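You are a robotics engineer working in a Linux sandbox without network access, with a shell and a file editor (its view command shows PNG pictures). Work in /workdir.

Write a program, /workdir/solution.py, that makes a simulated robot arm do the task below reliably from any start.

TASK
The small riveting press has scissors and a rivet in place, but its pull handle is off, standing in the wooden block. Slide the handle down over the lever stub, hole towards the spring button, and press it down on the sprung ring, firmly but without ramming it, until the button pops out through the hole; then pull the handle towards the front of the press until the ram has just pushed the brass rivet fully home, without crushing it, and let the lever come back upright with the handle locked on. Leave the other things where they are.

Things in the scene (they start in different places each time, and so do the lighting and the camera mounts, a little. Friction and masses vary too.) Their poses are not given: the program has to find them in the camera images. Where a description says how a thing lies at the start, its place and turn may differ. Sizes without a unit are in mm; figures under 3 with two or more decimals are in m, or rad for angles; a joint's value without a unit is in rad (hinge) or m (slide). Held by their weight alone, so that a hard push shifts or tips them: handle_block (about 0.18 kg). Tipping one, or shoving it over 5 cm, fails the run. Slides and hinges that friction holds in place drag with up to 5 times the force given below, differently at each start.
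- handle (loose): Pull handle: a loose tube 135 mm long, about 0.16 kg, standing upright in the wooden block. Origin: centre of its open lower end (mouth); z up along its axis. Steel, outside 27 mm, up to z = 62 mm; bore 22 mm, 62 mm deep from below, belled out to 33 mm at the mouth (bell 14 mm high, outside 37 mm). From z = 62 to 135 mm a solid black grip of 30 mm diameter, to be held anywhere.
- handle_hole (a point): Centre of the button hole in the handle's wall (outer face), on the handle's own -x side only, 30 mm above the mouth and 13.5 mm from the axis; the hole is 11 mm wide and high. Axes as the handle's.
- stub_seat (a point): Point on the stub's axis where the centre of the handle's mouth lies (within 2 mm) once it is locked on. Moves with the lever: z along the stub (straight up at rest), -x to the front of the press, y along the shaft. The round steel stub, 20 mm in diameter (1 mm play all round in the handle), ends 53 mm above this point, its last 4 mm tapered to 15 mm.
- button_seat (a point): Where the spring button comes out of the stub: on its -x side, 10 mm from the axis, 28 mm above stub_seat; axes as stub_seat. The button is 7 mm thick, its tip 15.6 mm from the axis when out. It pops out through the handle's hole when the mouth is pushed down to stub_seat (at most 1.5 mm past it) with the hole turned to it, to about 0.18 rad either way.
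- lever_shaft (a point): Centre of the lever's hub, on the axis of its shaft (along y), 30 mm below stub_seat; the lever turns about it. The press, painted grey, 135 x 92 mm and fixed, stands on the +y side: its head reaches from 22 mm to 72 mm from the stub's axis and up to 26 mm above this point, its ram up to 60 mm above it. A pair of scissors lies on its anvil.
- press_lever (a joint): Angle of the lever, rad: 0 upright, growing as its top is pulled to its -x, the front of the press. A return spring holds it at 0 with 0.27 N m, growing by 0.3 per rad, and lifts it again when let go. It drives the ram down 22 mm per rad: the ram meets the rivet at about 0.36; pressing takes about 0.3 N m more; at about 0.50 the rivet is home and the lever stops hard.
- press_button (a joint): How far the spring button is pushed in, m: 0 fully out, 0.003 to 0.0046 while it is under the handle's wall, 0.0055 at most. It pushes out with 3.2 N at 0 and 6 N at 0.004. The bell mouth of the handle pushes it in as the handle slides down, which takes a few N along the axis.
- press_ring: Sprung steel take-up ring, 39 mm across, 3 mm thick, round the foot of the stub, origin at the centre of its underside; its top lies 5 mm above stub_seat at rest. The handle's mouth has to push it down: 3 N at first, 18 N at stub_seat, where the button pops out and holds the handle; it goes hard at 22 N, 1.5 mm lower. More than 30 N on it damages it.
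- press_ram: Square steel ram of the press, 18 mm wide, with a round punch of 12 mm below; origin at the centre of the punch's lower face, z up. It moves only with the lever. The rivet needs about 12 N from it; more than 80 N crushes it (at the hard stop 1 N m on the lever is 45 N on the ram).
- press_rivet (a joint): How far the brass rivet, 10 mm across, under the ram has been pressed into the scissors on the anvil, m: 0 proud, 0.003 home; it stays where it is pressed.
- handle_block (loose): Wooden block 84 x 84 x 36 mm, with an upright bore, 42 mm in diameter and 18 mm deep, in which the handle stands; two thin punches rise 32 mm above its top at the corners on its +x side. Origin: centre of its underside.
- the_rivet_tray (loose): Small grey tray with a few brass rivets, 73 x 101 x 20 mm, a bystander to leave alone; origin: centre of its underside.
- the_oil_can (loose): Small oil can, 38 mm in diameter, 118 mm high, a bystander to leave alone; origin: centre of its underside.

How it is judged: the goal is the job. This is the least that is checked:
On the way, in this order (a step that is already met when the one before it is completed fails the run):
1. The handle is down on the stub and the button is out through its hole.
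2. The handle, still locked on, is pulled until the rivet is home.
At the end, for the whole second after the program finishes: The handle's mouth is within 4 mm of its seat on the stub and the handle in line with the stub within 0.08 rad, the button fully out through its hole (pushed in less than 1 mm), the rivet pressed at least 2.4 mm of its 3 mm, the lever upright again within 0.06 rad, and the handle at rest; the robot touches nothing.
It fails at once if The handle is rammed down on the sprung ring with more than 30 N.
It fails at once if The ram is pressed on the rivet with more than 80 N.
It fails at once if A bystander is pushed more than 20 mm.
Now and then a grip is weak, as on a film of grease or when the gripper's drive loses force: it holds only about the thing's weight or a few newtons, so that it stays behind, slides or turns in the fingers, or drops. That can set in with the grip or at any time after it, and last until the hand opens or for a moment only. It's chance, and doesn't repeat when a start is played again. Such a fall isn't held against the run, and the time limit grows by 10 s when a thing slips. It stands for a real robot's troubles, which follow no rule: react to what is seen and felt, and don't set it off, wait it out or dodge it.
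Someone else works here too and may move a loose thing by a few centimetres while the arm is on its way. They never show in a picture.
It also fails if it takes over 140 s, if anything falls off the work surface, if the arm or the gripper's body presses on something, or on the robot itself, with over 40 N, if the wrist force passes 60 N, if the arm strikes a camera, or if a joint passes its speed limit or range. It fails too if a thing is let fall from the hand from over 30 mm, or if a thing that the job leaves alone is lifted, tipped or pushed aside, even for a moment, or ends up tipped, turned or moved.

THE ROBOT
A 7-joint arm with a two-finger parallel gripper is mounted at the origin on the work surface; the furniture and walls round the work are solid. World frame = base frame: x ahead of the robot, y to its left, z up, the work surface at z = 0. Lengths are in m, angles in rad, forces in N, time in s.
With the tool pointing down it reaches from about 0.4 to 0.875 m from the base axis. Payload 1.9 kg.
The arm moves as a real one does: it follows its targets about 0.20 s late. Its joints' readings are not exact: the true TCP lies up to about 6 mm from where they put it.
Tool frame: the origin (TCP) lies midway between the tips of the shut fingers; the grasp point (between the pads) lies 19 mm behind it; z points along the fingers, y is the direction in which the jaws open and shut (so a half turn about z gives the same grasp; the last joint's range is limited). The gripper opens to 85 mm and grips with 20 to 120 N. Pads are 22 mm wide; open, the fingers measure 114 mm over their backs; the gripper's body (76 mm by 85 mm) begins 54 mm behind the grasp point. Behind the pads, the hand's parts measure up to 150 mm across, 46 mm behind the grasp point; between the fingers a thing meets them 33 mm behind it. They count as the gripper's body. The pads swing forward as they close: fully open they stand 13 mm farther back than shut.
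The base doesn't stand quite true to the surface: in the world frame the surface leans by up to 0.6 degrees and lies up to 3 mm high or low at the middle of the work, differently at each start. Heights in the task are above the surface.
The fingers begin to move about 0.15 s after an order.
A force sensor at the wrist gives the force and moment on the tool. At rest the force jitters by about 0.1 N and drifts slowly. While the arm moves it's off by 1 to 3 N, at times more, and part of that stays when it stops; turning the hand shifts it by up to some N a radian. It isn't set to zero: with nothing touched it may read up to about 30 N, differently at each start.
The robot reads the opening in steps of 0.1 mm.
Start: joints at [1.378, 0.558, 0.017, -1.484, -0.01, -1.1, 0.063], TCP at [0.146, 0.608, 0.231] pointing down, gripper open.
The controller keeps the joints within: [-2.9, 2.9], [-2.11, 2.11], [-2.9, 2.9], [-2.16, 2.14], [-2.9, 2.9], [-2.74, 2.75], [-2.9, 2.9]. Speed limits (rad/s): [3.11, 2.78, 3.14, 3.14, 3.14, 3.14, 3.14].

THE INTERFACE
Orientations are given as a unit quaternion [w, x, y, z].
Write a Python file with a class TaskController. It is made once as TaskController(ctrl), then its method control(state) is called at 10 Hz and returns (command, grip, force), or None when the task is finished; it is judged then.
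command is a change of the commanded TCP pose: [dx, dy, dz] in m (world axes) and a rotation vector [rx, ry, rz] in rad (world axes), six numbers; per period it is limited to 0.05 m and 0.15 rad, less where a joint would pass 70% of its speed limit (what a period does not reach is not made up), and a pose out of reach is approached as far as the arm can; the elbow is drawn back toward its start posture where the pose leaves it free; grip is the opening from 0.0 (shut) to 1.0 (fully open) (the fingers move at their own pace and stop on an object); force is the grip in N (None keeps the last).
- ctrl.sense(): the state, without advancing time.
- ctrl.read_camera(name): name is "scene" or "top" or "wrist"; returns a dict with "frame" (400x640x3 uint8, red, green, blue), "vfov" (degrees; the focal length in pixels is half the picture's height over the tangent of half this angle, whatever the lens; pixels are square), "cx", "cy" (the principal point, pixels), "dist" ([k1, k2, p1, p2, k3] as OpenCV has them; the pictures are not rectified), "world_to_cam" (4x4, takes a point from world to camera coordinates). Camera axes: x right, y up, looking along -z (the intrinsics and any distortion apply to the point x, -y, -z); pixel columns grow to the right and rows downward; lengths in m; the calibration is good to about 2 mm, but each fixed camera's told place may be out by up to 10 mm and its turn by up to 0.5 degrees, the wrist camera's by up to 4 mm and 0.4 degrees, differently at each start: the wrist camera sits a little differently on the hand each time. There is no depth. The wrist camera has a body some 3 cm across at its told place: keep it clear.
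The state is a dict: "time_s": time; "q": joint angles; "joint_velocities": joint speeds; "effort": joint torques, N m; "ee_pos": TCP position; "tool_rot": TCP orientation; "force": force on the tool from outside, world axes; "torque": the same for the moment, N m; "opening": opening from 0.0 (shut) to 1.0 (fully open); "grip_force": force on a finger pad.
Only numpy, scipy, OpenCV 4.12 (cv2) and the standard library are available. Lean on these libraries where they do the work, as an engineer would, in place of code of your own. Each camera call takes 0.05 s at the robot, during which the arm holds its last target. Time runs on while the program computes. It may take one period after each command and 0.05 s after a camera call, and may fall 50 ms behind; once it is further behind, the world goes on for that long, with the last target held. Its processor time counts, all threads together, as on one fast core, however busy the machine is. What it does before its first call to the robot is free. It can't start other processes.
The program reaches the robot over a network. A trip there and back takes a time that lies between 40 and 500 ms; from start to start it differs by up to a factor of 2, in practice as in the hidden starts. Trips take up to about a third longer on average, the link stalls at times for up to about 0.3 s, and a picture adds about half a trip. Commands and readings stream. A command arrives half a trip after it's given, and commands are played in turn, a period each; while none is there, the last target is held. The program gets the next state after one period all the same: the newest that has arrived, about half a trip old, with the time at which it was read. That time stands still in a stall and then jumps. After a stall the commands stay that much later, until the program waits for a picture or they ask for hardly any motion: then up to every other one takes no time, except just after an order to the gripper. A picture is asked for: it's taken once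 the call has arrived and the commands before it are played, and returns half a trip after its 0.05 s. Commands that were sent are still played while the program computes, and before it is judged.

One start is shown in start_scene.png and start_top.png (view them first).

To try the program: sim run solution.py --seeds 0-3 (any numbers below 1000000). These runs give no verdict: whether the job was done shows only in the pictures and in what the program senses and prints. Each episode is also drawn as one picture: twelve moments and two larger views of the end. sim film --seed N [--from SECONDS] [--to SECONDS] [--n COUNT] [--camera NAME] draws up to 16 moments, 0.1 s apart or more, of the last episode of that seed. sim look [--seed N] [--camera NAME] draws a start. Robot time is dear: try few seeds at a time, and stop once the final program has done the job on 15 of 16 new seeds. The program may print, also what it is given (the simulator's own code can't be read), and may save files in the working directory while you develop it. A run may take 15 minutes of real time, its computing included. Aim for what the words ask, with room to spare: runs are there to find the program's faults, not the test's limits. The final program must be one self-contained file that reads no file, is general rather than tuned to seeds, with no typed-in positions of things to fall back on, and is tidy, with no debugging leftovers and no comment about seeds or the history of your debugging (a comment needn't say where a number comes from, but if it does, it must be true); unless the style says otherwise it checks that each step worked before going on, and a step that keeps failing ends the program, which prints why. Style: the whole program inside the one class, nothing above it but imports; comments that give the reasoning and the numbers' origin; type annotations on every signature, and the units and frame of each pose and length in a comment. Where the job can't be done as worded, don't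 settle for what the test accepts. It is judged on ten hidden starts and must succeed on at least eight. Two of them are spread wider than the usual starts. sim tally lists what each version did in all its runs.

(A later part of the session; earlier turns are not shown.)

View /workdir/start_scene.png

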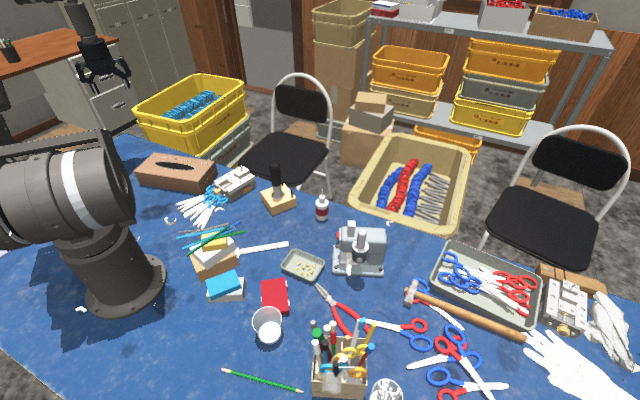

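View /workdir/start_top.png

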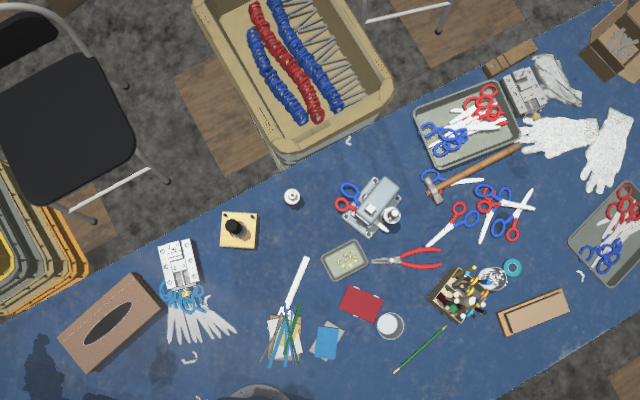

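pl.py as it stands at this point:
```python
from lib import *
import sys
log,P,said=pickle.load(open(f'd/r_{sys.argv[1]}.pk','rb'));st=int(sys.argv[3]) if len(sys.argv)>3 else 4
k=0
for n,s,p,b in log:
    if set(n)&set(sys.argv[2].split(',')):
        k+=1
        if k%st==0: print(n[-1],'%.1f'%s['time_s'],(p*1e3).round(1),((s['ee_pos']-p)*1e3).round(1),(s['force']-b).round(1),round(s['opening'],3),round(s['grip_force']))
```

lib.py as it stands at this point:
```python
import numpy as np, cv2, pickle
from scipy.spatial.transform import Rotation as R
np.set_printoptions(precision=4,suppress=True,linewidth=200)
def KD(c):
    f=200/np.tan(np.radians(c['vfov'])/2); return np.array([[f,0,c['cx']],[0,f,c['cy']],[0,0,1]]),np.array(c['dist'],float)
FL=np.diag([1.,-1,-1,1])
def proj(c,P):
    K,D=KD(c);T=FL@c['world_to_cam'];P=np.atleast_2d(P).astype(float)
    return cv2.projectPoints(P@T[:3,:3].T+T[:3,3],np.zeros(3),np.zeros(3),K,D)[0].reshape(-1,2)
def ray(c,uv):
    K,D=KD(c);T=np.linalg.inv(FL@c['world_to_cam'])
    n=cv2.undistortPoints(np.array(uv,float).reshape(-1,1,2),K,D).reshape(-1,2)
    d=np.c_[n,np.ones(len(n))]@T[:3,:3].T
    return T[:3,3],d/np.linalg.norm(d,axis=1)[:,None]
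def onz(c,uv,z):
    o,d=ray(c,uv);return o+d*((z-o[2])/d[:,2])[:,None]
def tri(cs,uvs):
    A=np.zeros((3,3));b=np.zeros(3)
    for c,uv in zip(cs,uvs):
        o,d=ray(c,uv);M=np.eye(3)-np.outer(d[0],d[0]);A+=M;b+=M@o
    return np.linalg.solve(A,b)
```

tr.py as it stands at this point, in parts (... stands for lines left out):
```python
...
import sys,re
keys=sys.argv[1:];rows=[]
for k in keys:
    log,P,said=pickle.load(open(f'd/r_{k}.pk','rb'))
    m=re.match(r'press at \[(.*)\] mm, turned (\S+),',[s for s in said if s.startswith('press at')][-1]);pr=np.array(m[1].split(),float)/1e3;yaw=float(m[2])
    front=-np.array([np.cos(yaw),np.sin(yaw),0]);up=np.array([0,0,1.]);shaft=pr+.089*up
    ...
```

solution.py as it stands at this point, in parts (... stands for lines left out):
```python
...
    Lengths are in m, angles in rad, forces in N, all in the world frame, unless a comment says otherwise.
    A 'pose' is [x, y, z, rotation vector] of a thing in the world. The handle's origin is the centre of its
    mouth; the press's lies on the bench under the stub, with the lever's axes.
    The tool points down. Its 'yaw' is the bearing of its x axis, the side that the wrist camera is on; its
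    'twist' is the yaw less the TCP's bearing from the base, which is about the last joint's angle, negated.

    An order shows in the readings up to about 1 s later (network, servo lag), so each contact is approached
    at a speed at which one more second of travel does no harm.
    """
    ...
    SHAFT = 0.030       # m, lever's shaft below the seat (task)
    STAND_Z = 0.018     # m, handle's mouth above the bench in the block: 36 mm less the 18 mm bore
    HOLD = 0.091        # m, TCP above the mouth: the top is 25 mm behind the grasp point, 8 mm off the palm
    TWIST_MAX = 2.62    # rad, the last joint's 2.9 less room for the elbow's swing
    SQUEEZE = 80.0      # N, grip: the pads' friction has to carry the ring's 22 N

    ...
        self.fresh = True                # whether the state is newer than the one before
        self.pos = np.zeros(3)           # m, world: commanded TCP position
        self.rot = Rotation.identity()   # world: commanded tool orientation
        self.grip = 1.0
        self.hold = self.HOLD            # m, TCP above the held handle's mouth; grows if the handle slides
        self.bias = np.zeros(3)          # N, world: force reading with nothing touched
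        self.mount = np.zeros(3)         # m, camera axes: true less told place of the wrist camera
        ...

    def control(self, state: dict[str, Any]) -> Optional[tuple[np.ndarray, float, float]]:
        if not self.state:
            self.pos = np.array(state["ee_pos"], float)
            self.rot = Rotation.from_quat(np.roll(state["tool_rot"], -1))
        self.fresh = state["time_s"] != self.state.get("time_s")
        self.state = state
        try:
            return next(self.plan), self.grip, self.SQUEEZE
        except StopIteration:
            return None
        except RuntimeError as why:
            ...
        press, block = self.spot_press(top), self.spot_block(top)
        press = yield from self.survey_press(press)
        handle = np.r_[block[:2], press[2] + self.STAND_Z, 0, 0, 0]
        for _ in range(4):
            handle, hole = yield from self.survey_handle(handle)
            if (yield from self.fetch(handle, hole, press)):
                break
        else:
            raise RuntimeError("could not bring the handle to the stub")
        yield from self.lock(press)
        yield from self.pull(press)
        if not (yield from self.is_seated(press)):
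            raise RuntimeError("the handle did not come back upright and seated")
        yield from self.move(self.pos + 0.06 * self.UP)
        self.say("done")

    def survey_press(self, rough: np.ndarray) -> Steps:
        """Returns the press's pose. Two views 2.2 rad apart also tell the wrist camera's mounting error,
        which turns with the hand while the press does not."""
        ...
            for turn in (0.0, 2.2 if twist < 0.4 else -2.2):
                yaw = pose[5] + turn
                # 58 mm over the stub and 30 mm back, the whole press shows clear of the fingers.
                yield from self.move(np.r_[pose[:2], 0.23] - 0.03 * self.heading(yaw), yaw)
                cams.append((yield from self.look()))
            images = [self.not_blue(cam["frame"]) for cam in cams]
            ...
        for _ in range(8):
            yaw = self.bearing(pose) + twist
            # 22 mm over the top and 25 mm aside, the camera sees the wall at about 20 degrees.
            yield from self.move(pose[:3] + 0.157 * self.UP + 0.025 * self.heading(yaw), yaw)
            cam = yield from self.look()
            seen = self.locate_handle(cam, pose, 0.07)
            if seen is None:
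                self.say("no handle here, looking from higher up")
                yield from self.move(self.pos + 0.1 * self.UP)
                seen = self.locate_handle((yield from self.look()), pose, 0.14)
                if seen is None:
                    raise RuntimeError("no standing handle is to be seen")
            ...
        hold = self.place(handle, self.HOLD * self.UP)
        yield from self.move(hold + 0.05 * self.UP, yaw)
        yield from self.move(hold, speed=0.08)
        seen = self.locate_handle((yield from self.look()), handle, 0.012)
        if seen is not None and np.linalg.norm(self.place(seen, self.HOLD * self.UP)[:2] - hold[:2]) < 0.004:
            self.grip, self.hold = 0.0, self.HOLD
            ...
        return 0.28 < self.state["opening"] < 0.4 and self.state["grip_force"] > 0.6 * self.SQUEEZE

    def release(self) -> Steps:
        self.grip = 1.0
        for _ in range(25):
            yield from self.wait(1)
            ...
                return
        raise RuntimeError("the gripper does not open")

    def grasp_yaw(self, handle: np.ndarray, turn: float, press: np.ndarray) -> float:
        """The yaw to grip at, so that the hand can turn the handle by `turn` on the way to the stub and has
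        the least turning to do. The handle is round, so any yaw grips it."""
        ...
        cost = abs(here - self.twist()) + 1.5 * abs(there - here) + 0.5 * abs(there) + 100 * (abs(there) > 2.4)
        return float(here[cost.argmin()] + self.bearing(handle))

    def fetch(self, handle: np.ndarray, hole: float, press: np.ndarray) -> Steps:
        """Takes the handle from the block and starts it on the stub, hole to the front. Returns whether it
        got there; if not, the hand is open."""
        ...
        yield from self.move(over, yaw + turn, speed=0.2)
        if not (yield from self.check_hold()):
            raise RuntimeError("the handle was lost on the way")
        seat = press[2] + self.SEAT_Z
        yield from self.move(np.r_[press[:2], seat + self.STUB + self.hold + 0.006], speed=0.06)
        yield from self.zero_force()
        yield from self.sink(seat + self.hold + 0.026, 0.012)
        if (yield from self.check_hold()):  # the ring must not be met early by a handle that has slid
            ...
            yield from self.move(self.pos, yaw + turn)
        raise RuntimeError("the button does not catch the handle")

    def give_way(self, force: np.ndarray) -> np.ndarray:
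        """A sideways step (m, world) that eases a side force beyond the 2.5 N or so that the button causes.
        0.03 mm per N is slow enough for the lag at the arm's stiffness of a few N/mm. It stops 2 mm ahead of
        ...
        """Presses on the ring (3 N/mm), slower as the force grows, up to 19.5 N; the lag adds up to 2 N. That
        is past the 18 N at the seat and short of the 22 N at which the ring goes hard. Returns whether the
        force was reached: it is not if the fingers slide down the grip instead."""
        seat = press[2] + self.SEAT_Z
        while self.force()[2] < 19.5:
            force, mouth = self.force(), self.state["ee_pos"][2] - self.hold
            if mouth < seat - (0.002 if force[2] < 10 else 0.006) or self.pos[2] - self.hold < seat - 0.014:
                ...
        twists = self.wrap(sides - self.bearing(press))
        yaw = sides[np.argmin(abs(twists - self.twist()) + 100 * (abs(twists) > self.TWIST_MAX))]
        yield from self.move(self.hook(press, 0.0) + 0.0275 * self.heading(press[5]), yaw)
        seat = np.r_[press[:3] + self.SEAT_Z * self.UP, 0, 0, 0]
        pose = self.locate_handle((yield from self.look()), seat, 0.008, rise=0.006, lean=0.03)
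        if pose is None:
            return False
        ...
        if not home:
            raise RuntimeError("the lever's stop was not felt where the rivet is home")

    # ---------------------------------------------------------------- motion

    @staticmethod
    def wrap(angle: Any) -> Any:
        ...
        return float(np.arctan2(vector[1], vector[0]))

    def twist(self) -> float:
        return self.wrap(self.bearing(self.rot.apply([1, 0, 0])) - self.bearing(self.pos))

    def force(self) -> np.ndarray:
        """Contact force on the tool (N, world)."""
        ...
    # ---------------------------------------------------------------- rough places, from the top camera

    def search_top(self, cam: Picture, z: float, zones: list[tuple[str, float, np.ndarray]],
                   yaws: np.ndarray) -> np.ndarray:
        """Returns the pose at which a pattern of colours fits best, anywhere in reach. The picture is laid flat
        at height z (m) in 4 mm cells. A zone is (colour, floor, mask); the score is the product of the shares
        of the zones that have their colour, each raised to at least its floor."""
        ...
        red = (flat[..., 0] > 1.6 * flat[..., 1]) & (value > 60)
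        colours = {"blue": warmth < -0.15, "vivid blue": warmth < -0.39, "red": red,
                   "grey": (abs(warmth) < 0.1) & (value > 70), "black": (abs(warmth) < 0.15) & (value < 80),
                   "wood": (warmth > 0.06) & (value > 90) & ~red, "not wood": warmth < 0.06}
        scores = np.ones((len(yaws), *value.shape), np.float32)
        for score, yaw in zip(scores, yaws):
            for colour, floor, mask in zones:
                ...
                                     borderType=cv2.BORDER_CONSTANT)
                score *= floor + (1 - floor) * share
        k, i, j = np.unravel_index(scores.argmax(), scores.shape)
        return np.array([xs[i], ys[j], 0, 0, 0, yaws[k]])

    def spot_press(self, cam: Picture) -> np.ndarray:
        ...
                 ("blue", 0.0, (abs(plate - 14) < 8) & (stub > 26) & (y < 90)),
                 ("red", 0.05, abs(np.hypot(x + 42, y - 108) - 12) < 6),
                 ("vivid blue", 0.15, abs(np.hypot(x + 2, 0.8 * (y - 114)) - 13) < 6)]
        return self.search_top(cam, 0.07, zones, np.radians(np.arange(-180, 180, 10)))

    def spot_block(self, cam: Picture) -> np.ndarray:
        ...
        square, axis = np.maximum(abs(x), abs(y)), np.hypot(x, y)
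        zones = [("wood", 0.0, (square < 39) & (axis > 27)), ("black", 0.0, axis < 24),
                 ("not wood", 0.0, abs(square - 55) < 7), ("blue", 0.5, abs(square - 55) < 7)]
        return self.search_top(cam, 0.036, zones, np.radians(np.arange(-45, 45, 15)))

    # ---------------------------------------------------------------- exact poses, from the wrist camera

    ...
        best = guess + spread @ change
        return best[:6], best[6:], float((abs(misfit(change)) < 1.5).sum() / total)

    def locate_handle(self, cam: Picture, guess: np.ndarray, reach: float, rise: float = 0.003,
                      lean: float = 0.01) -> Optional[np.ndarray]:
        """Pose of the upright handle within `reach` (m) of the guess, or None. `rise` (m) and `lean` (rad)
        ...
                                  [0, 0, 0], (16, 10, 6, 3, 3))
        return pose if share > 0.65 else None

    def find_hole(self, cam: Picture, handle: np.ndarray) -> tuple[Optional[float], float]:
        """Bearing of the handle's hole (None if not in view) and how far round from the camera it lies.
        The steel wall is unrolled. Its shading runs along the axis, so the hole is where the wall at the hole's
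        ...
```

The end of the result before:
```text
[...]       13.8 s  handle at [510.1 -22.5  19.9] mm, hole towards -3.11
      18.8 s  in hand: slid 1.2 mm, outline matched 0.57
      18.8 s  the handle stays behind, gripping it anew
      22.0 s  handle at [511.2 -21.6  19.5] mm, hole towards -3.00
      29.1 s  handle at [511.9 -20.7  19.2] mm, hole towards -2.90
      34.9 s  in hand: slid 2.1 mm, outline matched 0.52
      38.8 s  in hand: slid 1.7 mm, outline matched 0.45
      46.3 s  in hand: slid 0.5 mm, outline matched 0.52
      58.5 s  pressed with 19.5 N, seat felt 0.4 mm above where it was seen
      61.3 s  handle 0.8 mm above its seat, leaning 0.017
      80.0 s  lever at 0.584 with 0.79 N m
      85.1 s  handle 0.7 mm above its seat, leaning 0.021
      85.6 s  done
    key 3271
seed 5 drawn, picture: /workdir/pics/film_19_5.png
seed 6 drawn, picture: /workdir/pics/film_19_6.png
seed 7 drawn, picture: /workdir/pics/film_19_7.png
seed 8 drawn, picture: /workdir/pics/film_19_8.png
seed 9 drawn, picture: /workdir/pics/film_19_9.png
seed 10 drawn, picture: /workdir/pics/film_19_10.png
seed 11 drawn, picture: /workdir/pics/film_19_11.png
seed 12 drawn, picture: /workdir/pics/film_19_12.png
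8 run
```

```bash
cd /workdir; python3 tr.py 1932 4353 2296 145 4304 2724 6429 3271; python3 pl.py 3271 grasp,fetch 2 | sed -n 8,26p; python3 -c "
from lib import *
im=[]
for k,i in (('2724',5),('3271',5),('3271',9),('3271',10),('2296',6)):
  log,P,said=pickle.load(open(f'd/r_{k}.pk','rb'));i+=(k=='2724');print(P[i]['t']);im.append(cv2.resize(P[i]['frame'][130:,190:400,::-1],None,fx=2,fy=2))
cv2.imwrite('m2.png',np.hstack(im))"
```

View /workdir/m.png

View /workdir/m2.png

```text
wait 15.3 [510.1 -22.2 110.9] [ 4.1  0.6 20.6] [ 4.1 10.8 -3.5] 1.0 0
wait 16.3 [510.1 -22.2 110.9] [-2.8  0.3 -0.2] [ 3.1 10.6 -2.6] 1.0 0
wait 16.5 [510.1 -22.2 110.9] [-0.5  0.3  0.7] [ 3.3 10.8 -2.6] 1.0 0
wait 16.7 [510.1 -22.2 110.9] [-0.1  0.3  0.9] [ 3.3 10.6 -2.5] 1.0 0
wait 16.9 [510.1 -22.2 110.9] [0.2 0.3 0.9] [ 3.2 10.7 -2.4] 0.844 0
wait 17.1 [510.1 -22.2 110.9] [0.4 0.4 0.8] [ 3.2 10.6 -2.7] 0.438 0
move 17.3 [510.1 -22.2 116.9] [ 0.8  0.3 -4.9] [ 2.7 10.6  1.1] 0.328 78
move 17.5 [510.1 -22.2 122.9] [  0.9   0.3 -10.9] [ 1.7 10.4  3.2] 0.328 78
wait 17.7 [510.1 -22.2 122.9] [  1.1   0.3 -10.9] [ 1.8 10.3  3. ] 0.328 78
wait 17.9 [510.1 -22.2 122.9] [  0.6   0.5 -10.7] [ 3.1 10.4 -4.2] 0.328 79
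move 18.9 [510.1 -22.2 117.9] [0.3 0.4 6.5] [ 3.4 10.5 -4.4] 0.34 29
move 19.1 [510.1 -22.2 112.9] [ 0.3  0.3 11.5] [ 3.3 10.5 -4.5] 0.34 29
wait 19.3 [510.1 -22.2 112.9] [ 0.3  0.3 11.5] [ 3.4 10.6 -4.6] 0.34 29
wait 19.5 [510.1 -22.2 112.9] [ 0.2  0.  11.5] [ 3.7 10.3 -4.1] 0.34 29
wait 19.7 [510.1 -22.2 112.9] [1.1 0.4 6.5] [ 3.  10.7 -4.8] 0.34 29
wait 19.9 [510.1 -22.2 112.9] [1.8 0.4 2.1] [ 3.3 10.7 -2.7] 0.424 0
move 20.1 [510.1 -22.2 133.6] [  1.7   0.4 -18.9] [ 3.1 10.9 -2.5] 0.769 0
move 20.3 [510.1 -22.2 167.2] [  1.    0.3 -52.9] [ 3.4 10.7 -2.4] 1.0 0
move 28.3 [489.6 -32.9 176.1] [1.8 2.8 0.7] [ 3.5 10.4 -2.2] 1.0 0
22.8917
18.7917
34.85
38.7667
23.1417
```

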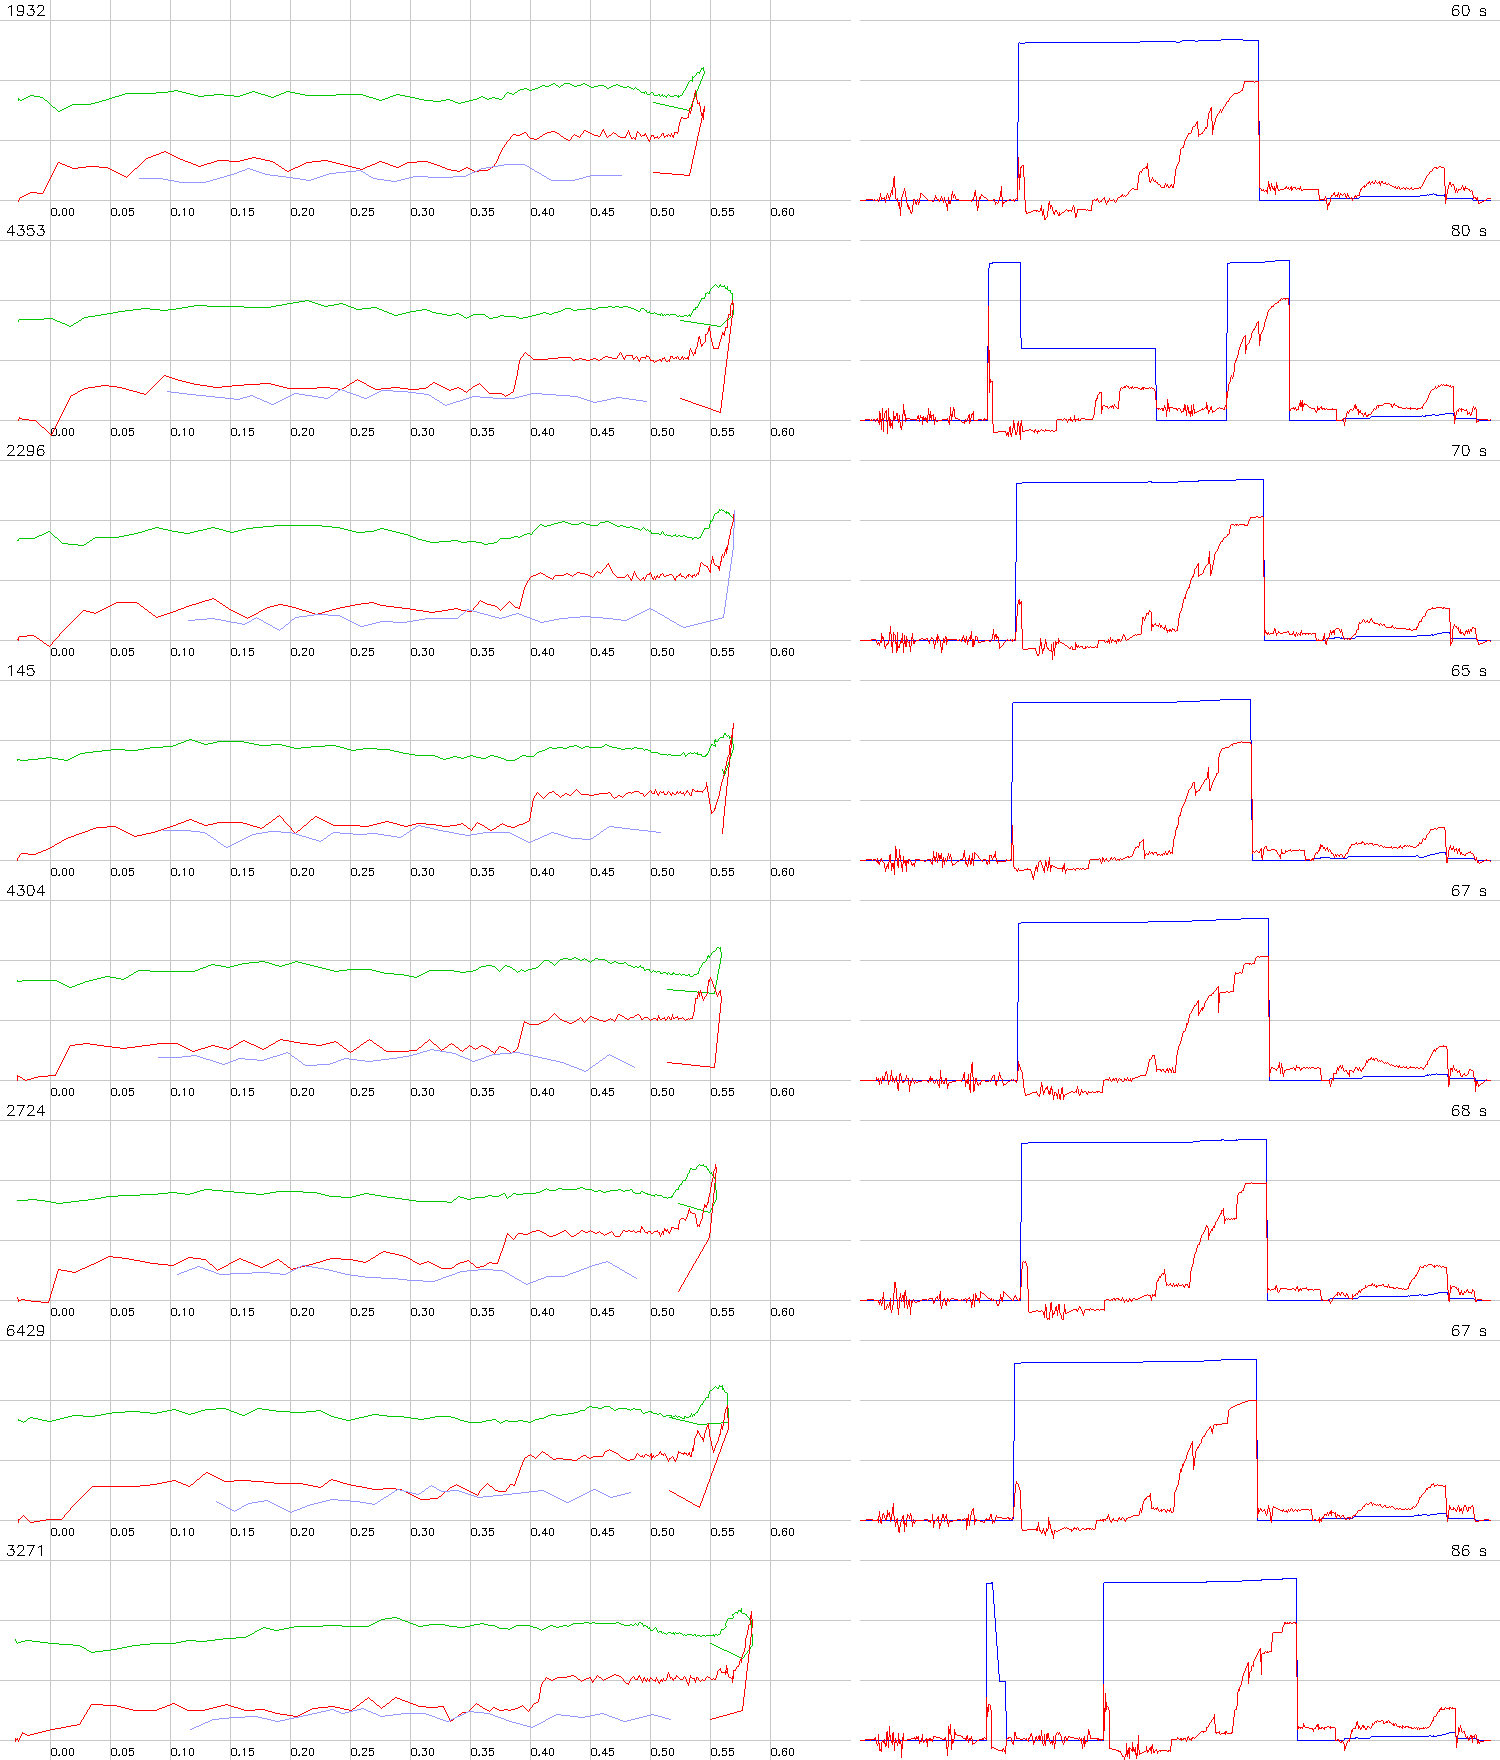

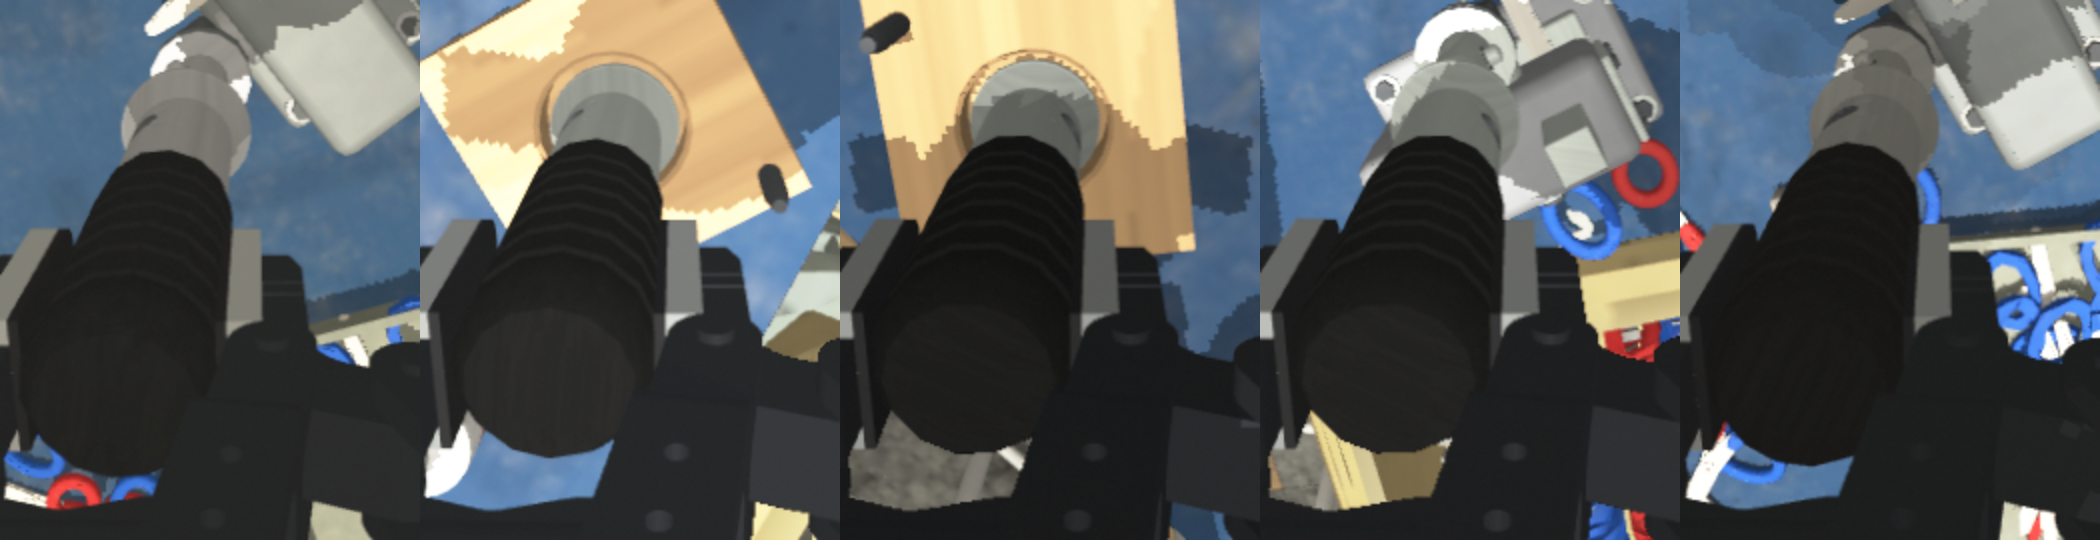

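```bash
cd /workdir; cp solution.py v2.py; python3 - <<'E'
s=open('solution.py').read()
def rep(a,b):
    global s
    assert s.count(a)==1,a
    s=s.replace(a,b)
def between(a,b,new):
    global s
    i=s.index(a);j=s.index(b,i);s=s[:i]+new+s[j:]
rep('''    The tool points down. Its 'yaw' is the bearing of its x axis, the side that the wrist camera is on; its
    'twist' is the yaw less the TCP's bearing from the base, which is about the last joint's angle, negated.
''','''    The tool points down. Its 'yaw' is the bearing of its x axis, the side that the wrist camera is on; its
    'twist' is the yaw less the TCP's bearing from the base, which is about the last joint's angle, negated.
    Only to stand a fallen handle up does it get a 'pitch' about the jaws' axis, which raises its x axis.
''')
rep("    TWIST_MAX = 2.62 ","    WEIGHT = 1.6        # N, the handle's 0.16 kg\n    TWIST_MAX = 2.62 ")
rep("        self.grip = 1.0\n        self.hold","        self.pitch = 0.0                 # rad, commanded\n        self.grip = 1.0\n        self.firm = False                # whether the present grip has been firm\n        self.squeeze = self.SQUEEZE      # N\n        self.hold")
rep('''        try:
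            return next(self.plan), self.grip, self.SQUEEZE''','''        if self.firm and not self.is_holding():
            self.squeeze = 120.0  # a grip that is felt to weaken gets all the force there is
        try:
            return next(self.plan), self.grip, self.squeeze''')
between("        for _ in range(4):\n            handle, hole","        yield from self.pull",'''        yield from self.fit_handle(handle, press)
''')
rep('''    def survey_press(''','''    def fit_handle(self, handle: np.ndarray, press: np.ndarray) -> Steps:
        """Locks the handle on. Each round starts by looking at the handle where it stands, in the block or on
        the stub, so whatever went wrong in one round is made good by the next."""
        offsets = [0.0, 0.0, 0.25, -0.25]  # rad; after two full presses in vain, try either side of the hole
        for _ in range(7):
            handle, hole = yield from self.survey_handle(handle)
            turn = self.wrap(press[5] + np.pi - hole) + offsets[0]
            yaw = self.grasp_yaw(handle, turn, press)
            if not (yield from self.grasp(handle, yaw)):
                continue
            if np.linalg.norm(handle[:2] - press[:2]) < 0.02:
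                yield from self.move(self.pos, yaw + turn)
            elif not (yield from self.trial_lift()):
                continue
            elif not (yield from self.carry(press, yaw + turn)):
                handle = yield from self.recover(press)
                continue
            if (yield from self.press_down(press)):
                offsets.pop(0)
            yield from self.move(self.pos + 0.003 * self.UP)
            yield from self.release()
            if (yield from self.is_seated(press)):
                return
            if not offsets:
                break
            handle = self.on_stub(press, 0.005)
            yield from self.move(self.pos + 0.04 * self.UP)
        raise RuntimeError("the handle could not be locked on the stub")

    def on_stub(self, press: np.ndarray, height: float) -> np.ndarray:
        """Pose of a handle on the stub, its mouth `height` (m) above the seat."""
        return np.r_[press[:3] + (self.SEAT_Z + height) * self.UP, 0, 0, 0]

    def survey_press(''')
rep('''            yield from self.move(pose[:3] + 0.157 * self.UP + 0.025 * self.heading(yaw), yaw)
            cam = yield from self.look()
            seen = self.locate_handle(cam, pose, 0.07)''','''            yield from self.move(self.in_reach(pose[:3] + 0.157 * self.UP + 0.025 * self.heading(yaw)), yaw)
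            cam = yield from self.look()
            seen = self.locate_handle(cam, pose, self.grid(0.07, 0.004))''')
rep("pose, 0.14)","pose, self.grid(0.14, 0.005))")
rep("self.move(np.r_[pose[:2], 0.23] - 0.03 * self.heading(yaw), yaw)","self.move(self.in_reach(np.r_[pose[:2], 0.23] - 0.03 * self.heading(yaw)), yaw)")
between("        seen = self.locate_handle((yield from self.look()), handle, 0.012)","    def grasp_yaw",'''        seen = self.locate_handle((yield from self.look()), handle, self.grid(0.012, 0.004))
        if seen is not None and np.linalg.norm(self.place(seen, self.HOLD * self.UP)[:2] - hold[:2]) < 0.004:
            yield from self.zero_force()
            self.bias -= self.WEIGHT * self.UP
            self.hold = self.HOLD
            if (yield from self.close()):
                return True
        self.say("the handle has moved, or the grip is not firm")
        yield from self.release()
        yield from self.move(self.pos + 0.06 * self.UP)
        return False

    def is_holding(self) -> bool:
        """The 30 mm grip reads 0.33 of the full opening, and a sound grip all but the ordered force."""
        return 0.28 < self.state["opening"] < 0.4 and self.state["grip_force"] > 0.8 * self.SQUEEZE

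    def close(self) -> Steps:
        """Shuts the fingers. Returns whether they hold the handle's grip firmly."""
        self.grip = 0.0
        for _ in range(25):
            yield from self.wait(1)
            if self.is_holding():
                self.firm = True
                break
        return self.firm

    def release(self, opening: float = 1.0) -> Steps:
        self.grip, self.firm, self.squeeze = opening, False, self.SQUEEZE
        for _ in range(25):
            yield from self.wait(1)
            if self.state["opening"] > 0.55:
                return
        raise RuntimeError("the gripper does not open")

''')
between("    def fetch(","    def give_way",'''    def trial_lift(self) -> Steps:
        """Lifts the handle 12 mm, still inside the 18 mm bore, where a poor grip costs nothing. Returns whether
        it came along; if not, it is put down and the hand is open and clear."""
        yield from self.move(self.pos + 0.012 * self.UP, speed=0.03)
        if (yield from self.check_hold()) and self.hold < self.HOLD + 0.004 and self.is_holding():
            return True
        self.say("the grip is weak, gripping anew")
        yield from self.move(self.pos - 0.01 * self.UP, speed=0.03)
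        yield from self.release()
        yield from self.move(self.pos + 0.06 * self.UP)
        return False

    def carry(self, press: np.ndarray, yaw: float) -> Steps:
        """Brings the handle over the stub, turning the hand to yaw, and slides it half on. Returns False if it
        was lost on the way."""
        seat = press[2] + self.SEAT_Z
        high = seat + self.STUB + self.HOLD + 0.035  # the stub is the highest thing on the way; 35 mm for sliding
        yield from self.move(np.r_[self.pos[:2], high], speed=0.15)
        yield from self.move(np.r_[press[:2], high], yaw, speed=0.2)
        if not (yield from self.check_hold()):
            return False
        yield from self.move(np.r_[press[:2], seat + self.STUB + self.hold + 0.006], speed=0.06)
        yield from self.zero_force()
        yield from self.sink(seat + self.hold + 0.026, 0.012)
        return (yield from self.check_hold())  # a handle that has slid would meet the ring early

    def check_hold(self) -> Steps:
        """Measures how low the handle hangs in the fingers. Returns whether it is there at all."""
        cam = yield from self.look()
        image = self.darkness(cam["frame"])
        axis = self.tool().apply([0, 0, -1])
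        held = np.r_[self.state["ee_pos"] - self.HOLD * axis, np.cross(self.UP, axis)]
        pose = self.scan(cam, image, self.grip_parts, held, np.outer(np.arange(-0.036, 0.007, 0.002), axis))
        pose, _, share = self.fit([cam], [image], self.grip_parts, pose, [0.001, 0.001, 0.003, 0.004, 0.004, 0],
                                  [0, 0, 0], (8, 5, 3))
        slid = held[2] - pose[2]
        # About 0.6 of the outline is usual: the black fingers hide the rest.
        if share < 0.3 or not 0.25 < self.state["opening"] < 0.45:
            self.say("the handle is not in the hand")
            return False
        self.say(f"in hand: slid {slid * 1000:.1f} mm, outline matched {share:.2f}")
        self.hold = self.HOLD + (slid if slid > 0.0025 else 0.0)  # the reading scatters by about 1 mm
        return True

''')
rep('''        seat = press[2] + self.SEAT_Z
        while self.force()[2] < 19.5:''','''        seat = press[2] + self.SEAT_Z
        yield from self.sink(seat + self.hold + 0.008, 0.009)
        while self.force()[2] < 19.5:''')
rep('''        seat = np.r_[press[:3] + self.SEAT_Z * self.UP, 0, 0, 0]
        pose = self.locate_handle((yield from self.look()), seat, 0.008, rise=0.006, lean=0.03)''','''        seat = self.on_stub(press, 0.0)
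        pose = self.locate_handle((yield from self.look()), seat, self.grid(0.008, 0.004), lean=0.03)''')
rep('''    # ---------------------------------------------------------------- motion
''','''    # ---------------------------------------------------------------- a dropped handle

    def recover(self, press: np.ndarray) -> Steps:
        """Finds a handle that has left the hand and, if it lies, stands it on the stub. Returns where it stands."""
        yield from self.release()
        for _ in range(3):
            yield from self.move(np.r_[press[:2], press[2] + self.SEAT_Z + 0.19])
            heights = np.outer(np.arange(0, 0.036, 0.003), self.UP)  # it may have stopped on the button
            handle = self.locate_handle((yield from self.look()), self.on_stub(press, 0.0), heights, lean=0.03)
            if handle is not None:
                return handle
            # The arm swings aside, out of the top camera's way.
            aside = self.bearing(press) + 1.2
            yield from self.move(0.5 * self.heading(aside) + self.pos[2] * self.UP, aside + self.twist() / 2, speed=0.3)
            yield from self.wait(4)
            top = self.ctrl.read_camera("top")
            lying = self.spot_lying(top)
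            if lying is None:
                return np.r_[self.spot_block(top)[:2], press[2] + self.STAND_Z, 0, 0, 0]
            picked = yield from self.pick_lying(np.r_[lying[:2], press[2], lying[3:]], press)
            if picked is not None:
                yield from self.stand_on_stub(press, *picked)
        raise RuntimeError("the fallen handle could not be picked up")

    def pick_lying(self, pose: np.ndarray, press: np.ndarray) -> Steps:
        """Picks the lying handle up across its grip. Its pose has the origin on the bench under the mouth, and x
        towards its top. Returns how far (m) from the mouth it is held and the pitch that stands it up, or
        None if it is not in the hand."""
        sign = 1 if abs(self.wrap(pose[5] - self.bearing(pose))) < self.TWIST_MAX - 0.25 else -1
        flip = 0.0 if sign > 0 else np.pi
        # Resting on its bell (radius 18.5 mm) and its grip (15 mm), the axis slopes by 0.027.
        parts = [Rotation.from_euler("y", np.pi / 2 + 0.027).apply(self.grip_parts[0]) + 0.0185 * self.UP]
        yield from self.move(self.in_reach(self.place(pose, np.array([0.095 - 0.04 * sign, 0, 0.2]))), pose[5] + flip)
        cam = yield from self.look()
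        image = self.darkness(cam["frame"])
        pose = self.scan(cam, image, parts, pose, self.grid(0.04, 0.004))
        pose, _, share = self.fit([cam], [image], parts, pose, [0.02, 0.02, 0.002, 0, 0, 0.2], [0, 0, 0], (16, 10, 6, 3, 3))
        self.say(f"handle lies at {(pose[:3] * 1000).round(1)} mm, towards {pose[5]:.2f}, outline matched {share:.2f}")
        if share < 0.5:
            raise RuntimeError("the fallen handle does not lie flat on the bench")
        # The fingers, opened to 51 mm, need bare bench on both sides.
        prints = np.array([[x, y, 0] for x in np.arange(-14, 15, 4) for y in (-40, -34, -28, -22, 22, 28, 34, 40)]) / 1000
        taken = self.not_blue(cam["frame"])
        for along in (0.085, 0.1, 0.115):
            spot = self.project(cam, self.place(pose, prints + [along, 0, 0]), self.mount)
            if np.mean(self.sample(taken, spot) > 0.6) < 0.15:
                break
        else:
            raise RuntimeError("there is no room for the fingers round the fallen handle")
        grip = self.place(pose, np.array([along, 0, 0.005]))
        yield from self.release(0.6)
        yield from self.move(self.in_reach(grip + 0.1 * self.UP), pose[5] + flip)
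        yield from self.zero_force()
        while self.pos[2] > grip[2] and np.linalg.norm(self.force()) < 6:
            yield self.step(self.in_reach(self.pos - min(0.002, self.pos[2] - grip[2] + 1e-6) * self.UP))
            if self.in_reach(grip)[2] > grip[2] + 0.004:
                raise RuntimeError("the fallen handle lies too near the base")
        yield from self.wait(6)
        blocked = np.linalg.norm(self.force()) > 6
        if not blocked:
            yield from self.close()
            self.bias -= self.WEIGHT * self.UP
        if not self.firm:
            yield from self.release(0.6)
        yield from self.move(np.r_[self.pos[:2], press[2] + self.SEAT_Z + self.STUB + along + 0.03], speed=0.15)
        if blocked:
            raise RuntimeError("the hand meets something beside the fallen handle")
        if not self.firm:
            yield from self.release()
            return None
        return along, sign * (np.pi / 2 + sign * 0.027 * sign)

    def stand_on_stub(self, press: np.ndarray, along: float, pitch: float) -> Steps:
        """Pitches the hand level, so that the handle hangs mouth down, and leaves it on the stub; the hole is
        dealt with afterwards. The hand points 1.1 rad to the right of straight out, which keeps the elbow
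        in range and the wrist over the bench."""
        pointing = self.bearing(press) - 1.1
        yaw = pointing if pitch > 0 else pointing + np.pi
        seat = press[2] + self.SEAT_Z
        # The grip's axis is 16 mm above the bench where the TCP was 5 mm above it.
        over = np.r_[press[:2], self.pos[2]] + 0.011 * self.heading(pointing)
        yield from self.move(over, yaw, speed=0.2)
        yield from self.move(over, yaw, pitch=pitch)
        if self.state["opening"] > 0.25:
            yield from self.move(np.r_[over[:2], seat + self.STUB + along + 0.01], speed=0.06)
            yield from self.zero_force()
            yield from self.sink(seat + along + 0.02, 0.007)
            yield from self.wait(6)
        yield from self.release()
        yield from self.move(self.pos - 0.06 * self.heading(pointing), yaw, speed=0.1)
        yield from self.move(np.r_[self.pos[:2], seat + 0.2], speed=0.15)
        yield from self.move(self.pos, pitch=0.0)
        yield from self.zero_force()

    # ---------------------------------------------------------------- motion
''')
rep("sign * (np.pi / 2 + sign * 0.027 * sign)","sign * (np.pi / 2 + 0.027)")
rep('''        return self.wrap(self.bearing(self.rot.apply([1, 0, 0])) - self.bearing(self.pos))
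''','''        return self.wrap(self.bearing(self.rot.apply([0, 1, 0])) + np.pi / 2 - self.bearing(self.pos))

    def tool(self) -> Rotation:
        """The tool's orientation (world) as read."""
        return Rotation.from_quat(np.roll(self.state["tool_rot"], -1))

    @staticmethod
    def in_reach(pos: np.ndarray) -> np.ndarray:
        """The TCP position (m, world), raised if need be: the elbow cannot fold the wrist nearer than 0.44 m to
        the shoulder. Fitted to the arm's readings, the shoulder is 0.301 m high, the wrist 0.322 m above the TCP."""
        gap = 0.447 ** 2 - pos[0] ** 2 - pos[1] ** 2
        return np.r_[pos[:2], max(pos[2], 0.301 + np.sqrt(gap) - 0.322)] if gap > 0 else pos
''')
rep('''            self.pos = np.array(state["ee_pos"], float)
            self.rot = Rotation.from_quat(np.roll(state["tool_rot"], -1))
''','''            self.state = state
            self.pos, self.rot = np.array(state["ee_pos"], float), self.tool()
''')
between("    def move(","    def look(",'''    def move(self, pos: np.ndarray, yaw: Optional[float] = None, speed: float = 0.25,
             pitch: Optional[float] = None) -> Steps:
        """Moves smoothly to pos (m, world), yaw and pitch at a mean speed (m/s). The path runs round the base,
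        which keeps it within reach, and the twist never passes through the last joint's gap. At 0.9 rad/s
        (0.5 in pitch) no joint nears the speed beyond which commands are cut short."""
        yaw = self.bearing(self.pos) + self.twist() if yaw is None else yaw
        start = np.array([np.hypot(*self.pos[:2]), self.bearing(self.pos), self.pos[2], self.twist(), self.pitch])
        way = np.array([np.hypot(*pos[:2]), self.bearing(pos), pos[2], self.wrap(yaw - self.bearing(pos)),
                        self.pitch if pitch is None else pitch]) - start
        length = np.linalg.norm(way[:3] * [1, start[0], 1])
        turn = max(abs(way[3]), abs(way[3] + way[1]), 1.8 * abs(way[4]))
        seconds = max(length / speed, turn / 0.9, 1.8 * np.sqrt(length), 0.8 * np.sqrt(turn))  # roots: gentle starts
        periods = int(10 * seconds) + 1
        for share in 0.5 - 0.5 * np.cos(np.pi * np.arange(1, periods + 1) / periods):
            radius, bearing, z, twist, self.pitch = start + share * way
            yield self.step(radius * self.heading(bearing) + z * self.UP,
                            Rotation.from_euler("yxz", [self.pitch, np.pi, bearing + twist]))

    def zero_force(self) -> Steps:
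        """Waits for the arm to rest at its target, then takes the force reading as zero. The arm rests within
        about 1 mm of it, unless a joint's limit has cut commands short: those are made up."""
        for _ in range(3):
            readings = []
            for _ in range(25):
                yield from self.wait(1)
                miss = np.r_[self.pos - self.state["ee_pos"], (self.rot * self.tool().inv()).as_rotvec()]
                there = np.linalg.norm(miss[:3]) < 0.003 and np.linalg.norm(miss[3:]) < 0.02
                still = abs(self.state["joint_velocities"]).max() < 0.015
                readings = readings + [self.state["force"]] if there and still else []
                if len(readings) == 3:
                    self.bias = np.mean(readings, axis=0)
                    return
            if still and not there:
                for _ in range(10):
                    yield miss / 10
        raise RuntimeError("the arm does not come to rest at its target")

''')
rep('''                   yaws: np.ndarray) -> np.ndarray:
        """Returns the pose at which a pattern of colours fits best, anywhere in reach.''','''                   yaws: np.ndarray) -> tuple[np.ndarray, float]:
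        """The pose at which a pattern of colours fits best, anywhere in reach, and its score.''')
rep('''"not wood": warmth < 0.06}''','''"not wood": warmth < 0.06}
        colours["not black"] = ~colours["black"]''')
rep("return np.array([xs[i], ys[j], 0, 0, 0, yaws[k]])","return np.array([xs[i], ys[j], 0, 0, 0, yaws[k]]), float(scores.max())")
rep("np.arange(-180, 180, 10)))","np.arange(-180, 180, 10)))[0]")
rep("np.arange(-45, 45, 15)))\n",'''np.arange(-45, 45, 15)))[0]

    def spot_lying(self, cam: Picture) -> Optional[np.ndarray]:
        """A lying handle is a black bar with a steel one in line, on the blue bench. None if there is none."""
        x, y = np.mgrid[-40:41, -40:41] * 4.0  # mm; x from the mouth to the top
        beside = (abs(abs(y) - 26) < 6) & (abs(x - 70) < 75)
        zones = [("black", 0.0, (abs(x - 98) < 32) & (abs(y) < 11)), ("grey", 0.1, (abs(x - 30) < 27) & (abs(y) < 9)),
                 ("not black", 0.0, beside | ((abs(x - 147) < 7) & (abs(y) < 15))), ("blue", 0.2, beside)]
        pose, score = self.search_top(cam, 0.016, zones, np.radians(np.arange(-180, 180, 10)))
        self.say(f"best likeness of a lying handle {score:.2f}")
        return pose if score > 0.3 else None
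''')
between("    def locate_handle","    def find_hole",'''    def locate_handle(self, cam: Picture, guess: np.ndarray, shifts: np.ndarray,
                      lean: float = 0.01) -> Optional[np.ndarray]:
        """Pose of the upright handle near the guess moved by one of the shifts (m, world), or None. `lean` (rad)
        is the doubt about its tilt."""
        image = self.darkness(cam["frame"])
        pose = self.scan(cam, image, self.grip_parts, np.r_[guess[:3], 0, 0, 0], shifts)
        pose, _, share = self.fit([cam], [image], self.grip_parts, pose, [0.01, 0.01, 0.005, lean, lean, 0],
                                  [0, 0, 0], (16, 10, 6, 3, 3))
        return pose if share > 0.65 else None

''')
open('solution.py','w').write(s)
E
cat > drop_tail.py <<'E'

_B2=TaskController
class TaskController(_B2):
    n=0
    def control(s,st):
        r=super().control(st)
        if r is None: return r
        if s.n or 'carry' in s.log[-1][0]: s.n+=1
        k=10+int(abs(s.log[0][1]['force'][1])*1000)%11
        if k<=s.n<k+4:
            if s.n==k: print('DROP',k)
            return r[0],0.5,r[2]
        return r
E
cat solution.py dbg_tail.py > dbg.py; cat dbg.py drop_tail.py > drop.py; python3 -c "
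from lib import *
import solution,glob
v=solution.TaskController(None);v.state={'time_s':0}
for f in sorted(glob.glob('d/r_*')): print(v.spot_lying(pickle.load(open(f,'rb'))[1][0]))
print(R.from_euler('yxz',[1.57,np.pi,0]).as_matrix())
"; sim run drop.py --seeds 13-16
```

```text
   0.0 s  best likeness of a lying handle 0.22
None
   0.0 s  best likeness of a lying handle 0.32
[0.424  0.324  0.     0.     0.     2.0944]
   0.0 s  best likeness of a lying handle 0.33
[0.424  0.324  0.     0.     0.     2.0944]
   0.0 s  best likeness of a lying handle 0.40
[0.484  0.212  0.     0.     0.     2.0944]
   0.0 s  best likeness of a lying handle 0.13
None
   0.0 s  best likeness of a lying handle 0.18
None
   0.0 s  best likeness of a lying handle 0.29
None
   0.0 s  best likeness of a lying handle 0.22
None
   0.0 s  best likeness of a lying handle 0.35
[0.44   0.324  0.     0.     0.     2.0944]
   0.0 s  best likeness of a lying handle 0.36
[0.428  0.308  0.     0.     0.     2.0944]
   0.0 s  best likeness of a lying handle 0.25
None
   0.0 s  best likeness of a lying handle 0.30
None
[[ 0.0008  0.      1.    ]
 [ 0.     -1.     -0.    ]
 [ 1.      0.     -0.0008]]
seed 13: ran (48.73 s, 1.12 s of it while the program computed)
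  peaks (forces smoothed over 0.04 s; joint_speed as a share of its limit): {'wrist_N': 8.39, 'joint_speed': 0.38}
  printed:
      10.2 s  press at [ 510.6 -284.9    0.8] mm, turned -0.80, outline matched 0.86
      13.1 s  handle at [441.4  45.1  21.1] mm, hole towards 2.85
      17.9 s  in hand: slid 1.8 mm, outline matched 0.58
    DROP 18
      21.9 s  the handle is not in the hand
      26.9 s  best likeness of a lying handle 0.94
      33.1 s  handle lies at [ 5.039e+02 -8.980e+01  4.000e-01] mm, towards -1.96, outline matched 0.99
      47.1 s  giving up: the hand meets something beside the fallen handle
    key 1991
seed 14: ran (34.78 s, 1.3 s of it while the program computed)
  peaks (forces smoothed over 0.04 s; joint_speed as a share of its limit): {'wrist_N': 5.51, 'joint_speed': 0.37}
  printed:
      10.4 s  press at [ 595.7 -309.5   -0.6] mm, turned -0.84, outline matched 0.84
      13.1 s  handle at [542.8 -34.   17.8] mm, hole towards -3.11
      18.4 s  in hand: slid 2.6 mm, outline matched 0.48
    DROP 11
      22.0 s  the handle is not in the hand
      27.4 s  best likeness of a lying handle 0.17
      31.5 s  no handle here, looking from higher up
      33.2 s  giving up: no standing handle is to be seen
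    key 5306
seed 15: stopped at 78.95 s: the force at the wrist passed 60 N (78.95 s, 1.52 s of it while the program computed)
  peaks (forces smoothed over 0.04 s; joint_speed as a share of its limit): {'wrist_N': 60.03, 'joint_speed': 0.38}
  printed:
      10.1 s  press at [ 598.3 -246.8   -2.3] mm, turned -0.83, outline matched 0.79
      12.5 s  handle at [ 495.2 -140.3   17.8] mm, hole towards 2.91
      21.5 s  in hand: slid 2.6 mm, outline matched 0.63
    DROP 16
      24.4 s  the handle is not in the hand
      29.5 s  best likeness of a lying handle 0.54
      36.4 s  handle lies at [ 504.3 -207.1   -2. ] mm, towards -2.68, outline matched 0.71
      75.0 s  best likeness of a lying handle 0.55
seed 16: ran (41.78 s, 1.17 s of it while the program computed)
  peaks (forces smoothed over 0.04 s; joint_speed as a share of its limit): {'wrist_N': 20.6, 'joint_speed': 0.38}
  printed:
      10.6 s  press at [ 576.4 -259.8    3.4] mm, turned -0.70, outline matched 0.80
      13.4 s  handle at [435.5 -11.4  21.3] mm, hole towards -2.95
      20.5 s  handle at [436.5 -10.5  21.2] mm, hole towards -2.65
      26.6 s  in hand: slid 3.1 mm, outline matched 0.65
    DROP 13
      30.4 s  the handle is not in the hand
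      35.8 s  best likeness of a lying handle 0.39
      40.3 s  handle lies at [399.9 -85.1   3.3] mm, towards 2.65, outline matched 0.98
      40.3 s  giving up: there is no room for the fingers round the fallen handle
    key 4682
seed 13 drawn, picture: /workdir/pics/film_23_13.png
seed 14 drawn, picture: /workdir/pics/film_23_14.png
seed 15 drawn, picture: /workdir/pics/film_23_15.png
seed 16 drawn, picture: /workdir/pics/film_23_16.png
4 run
```

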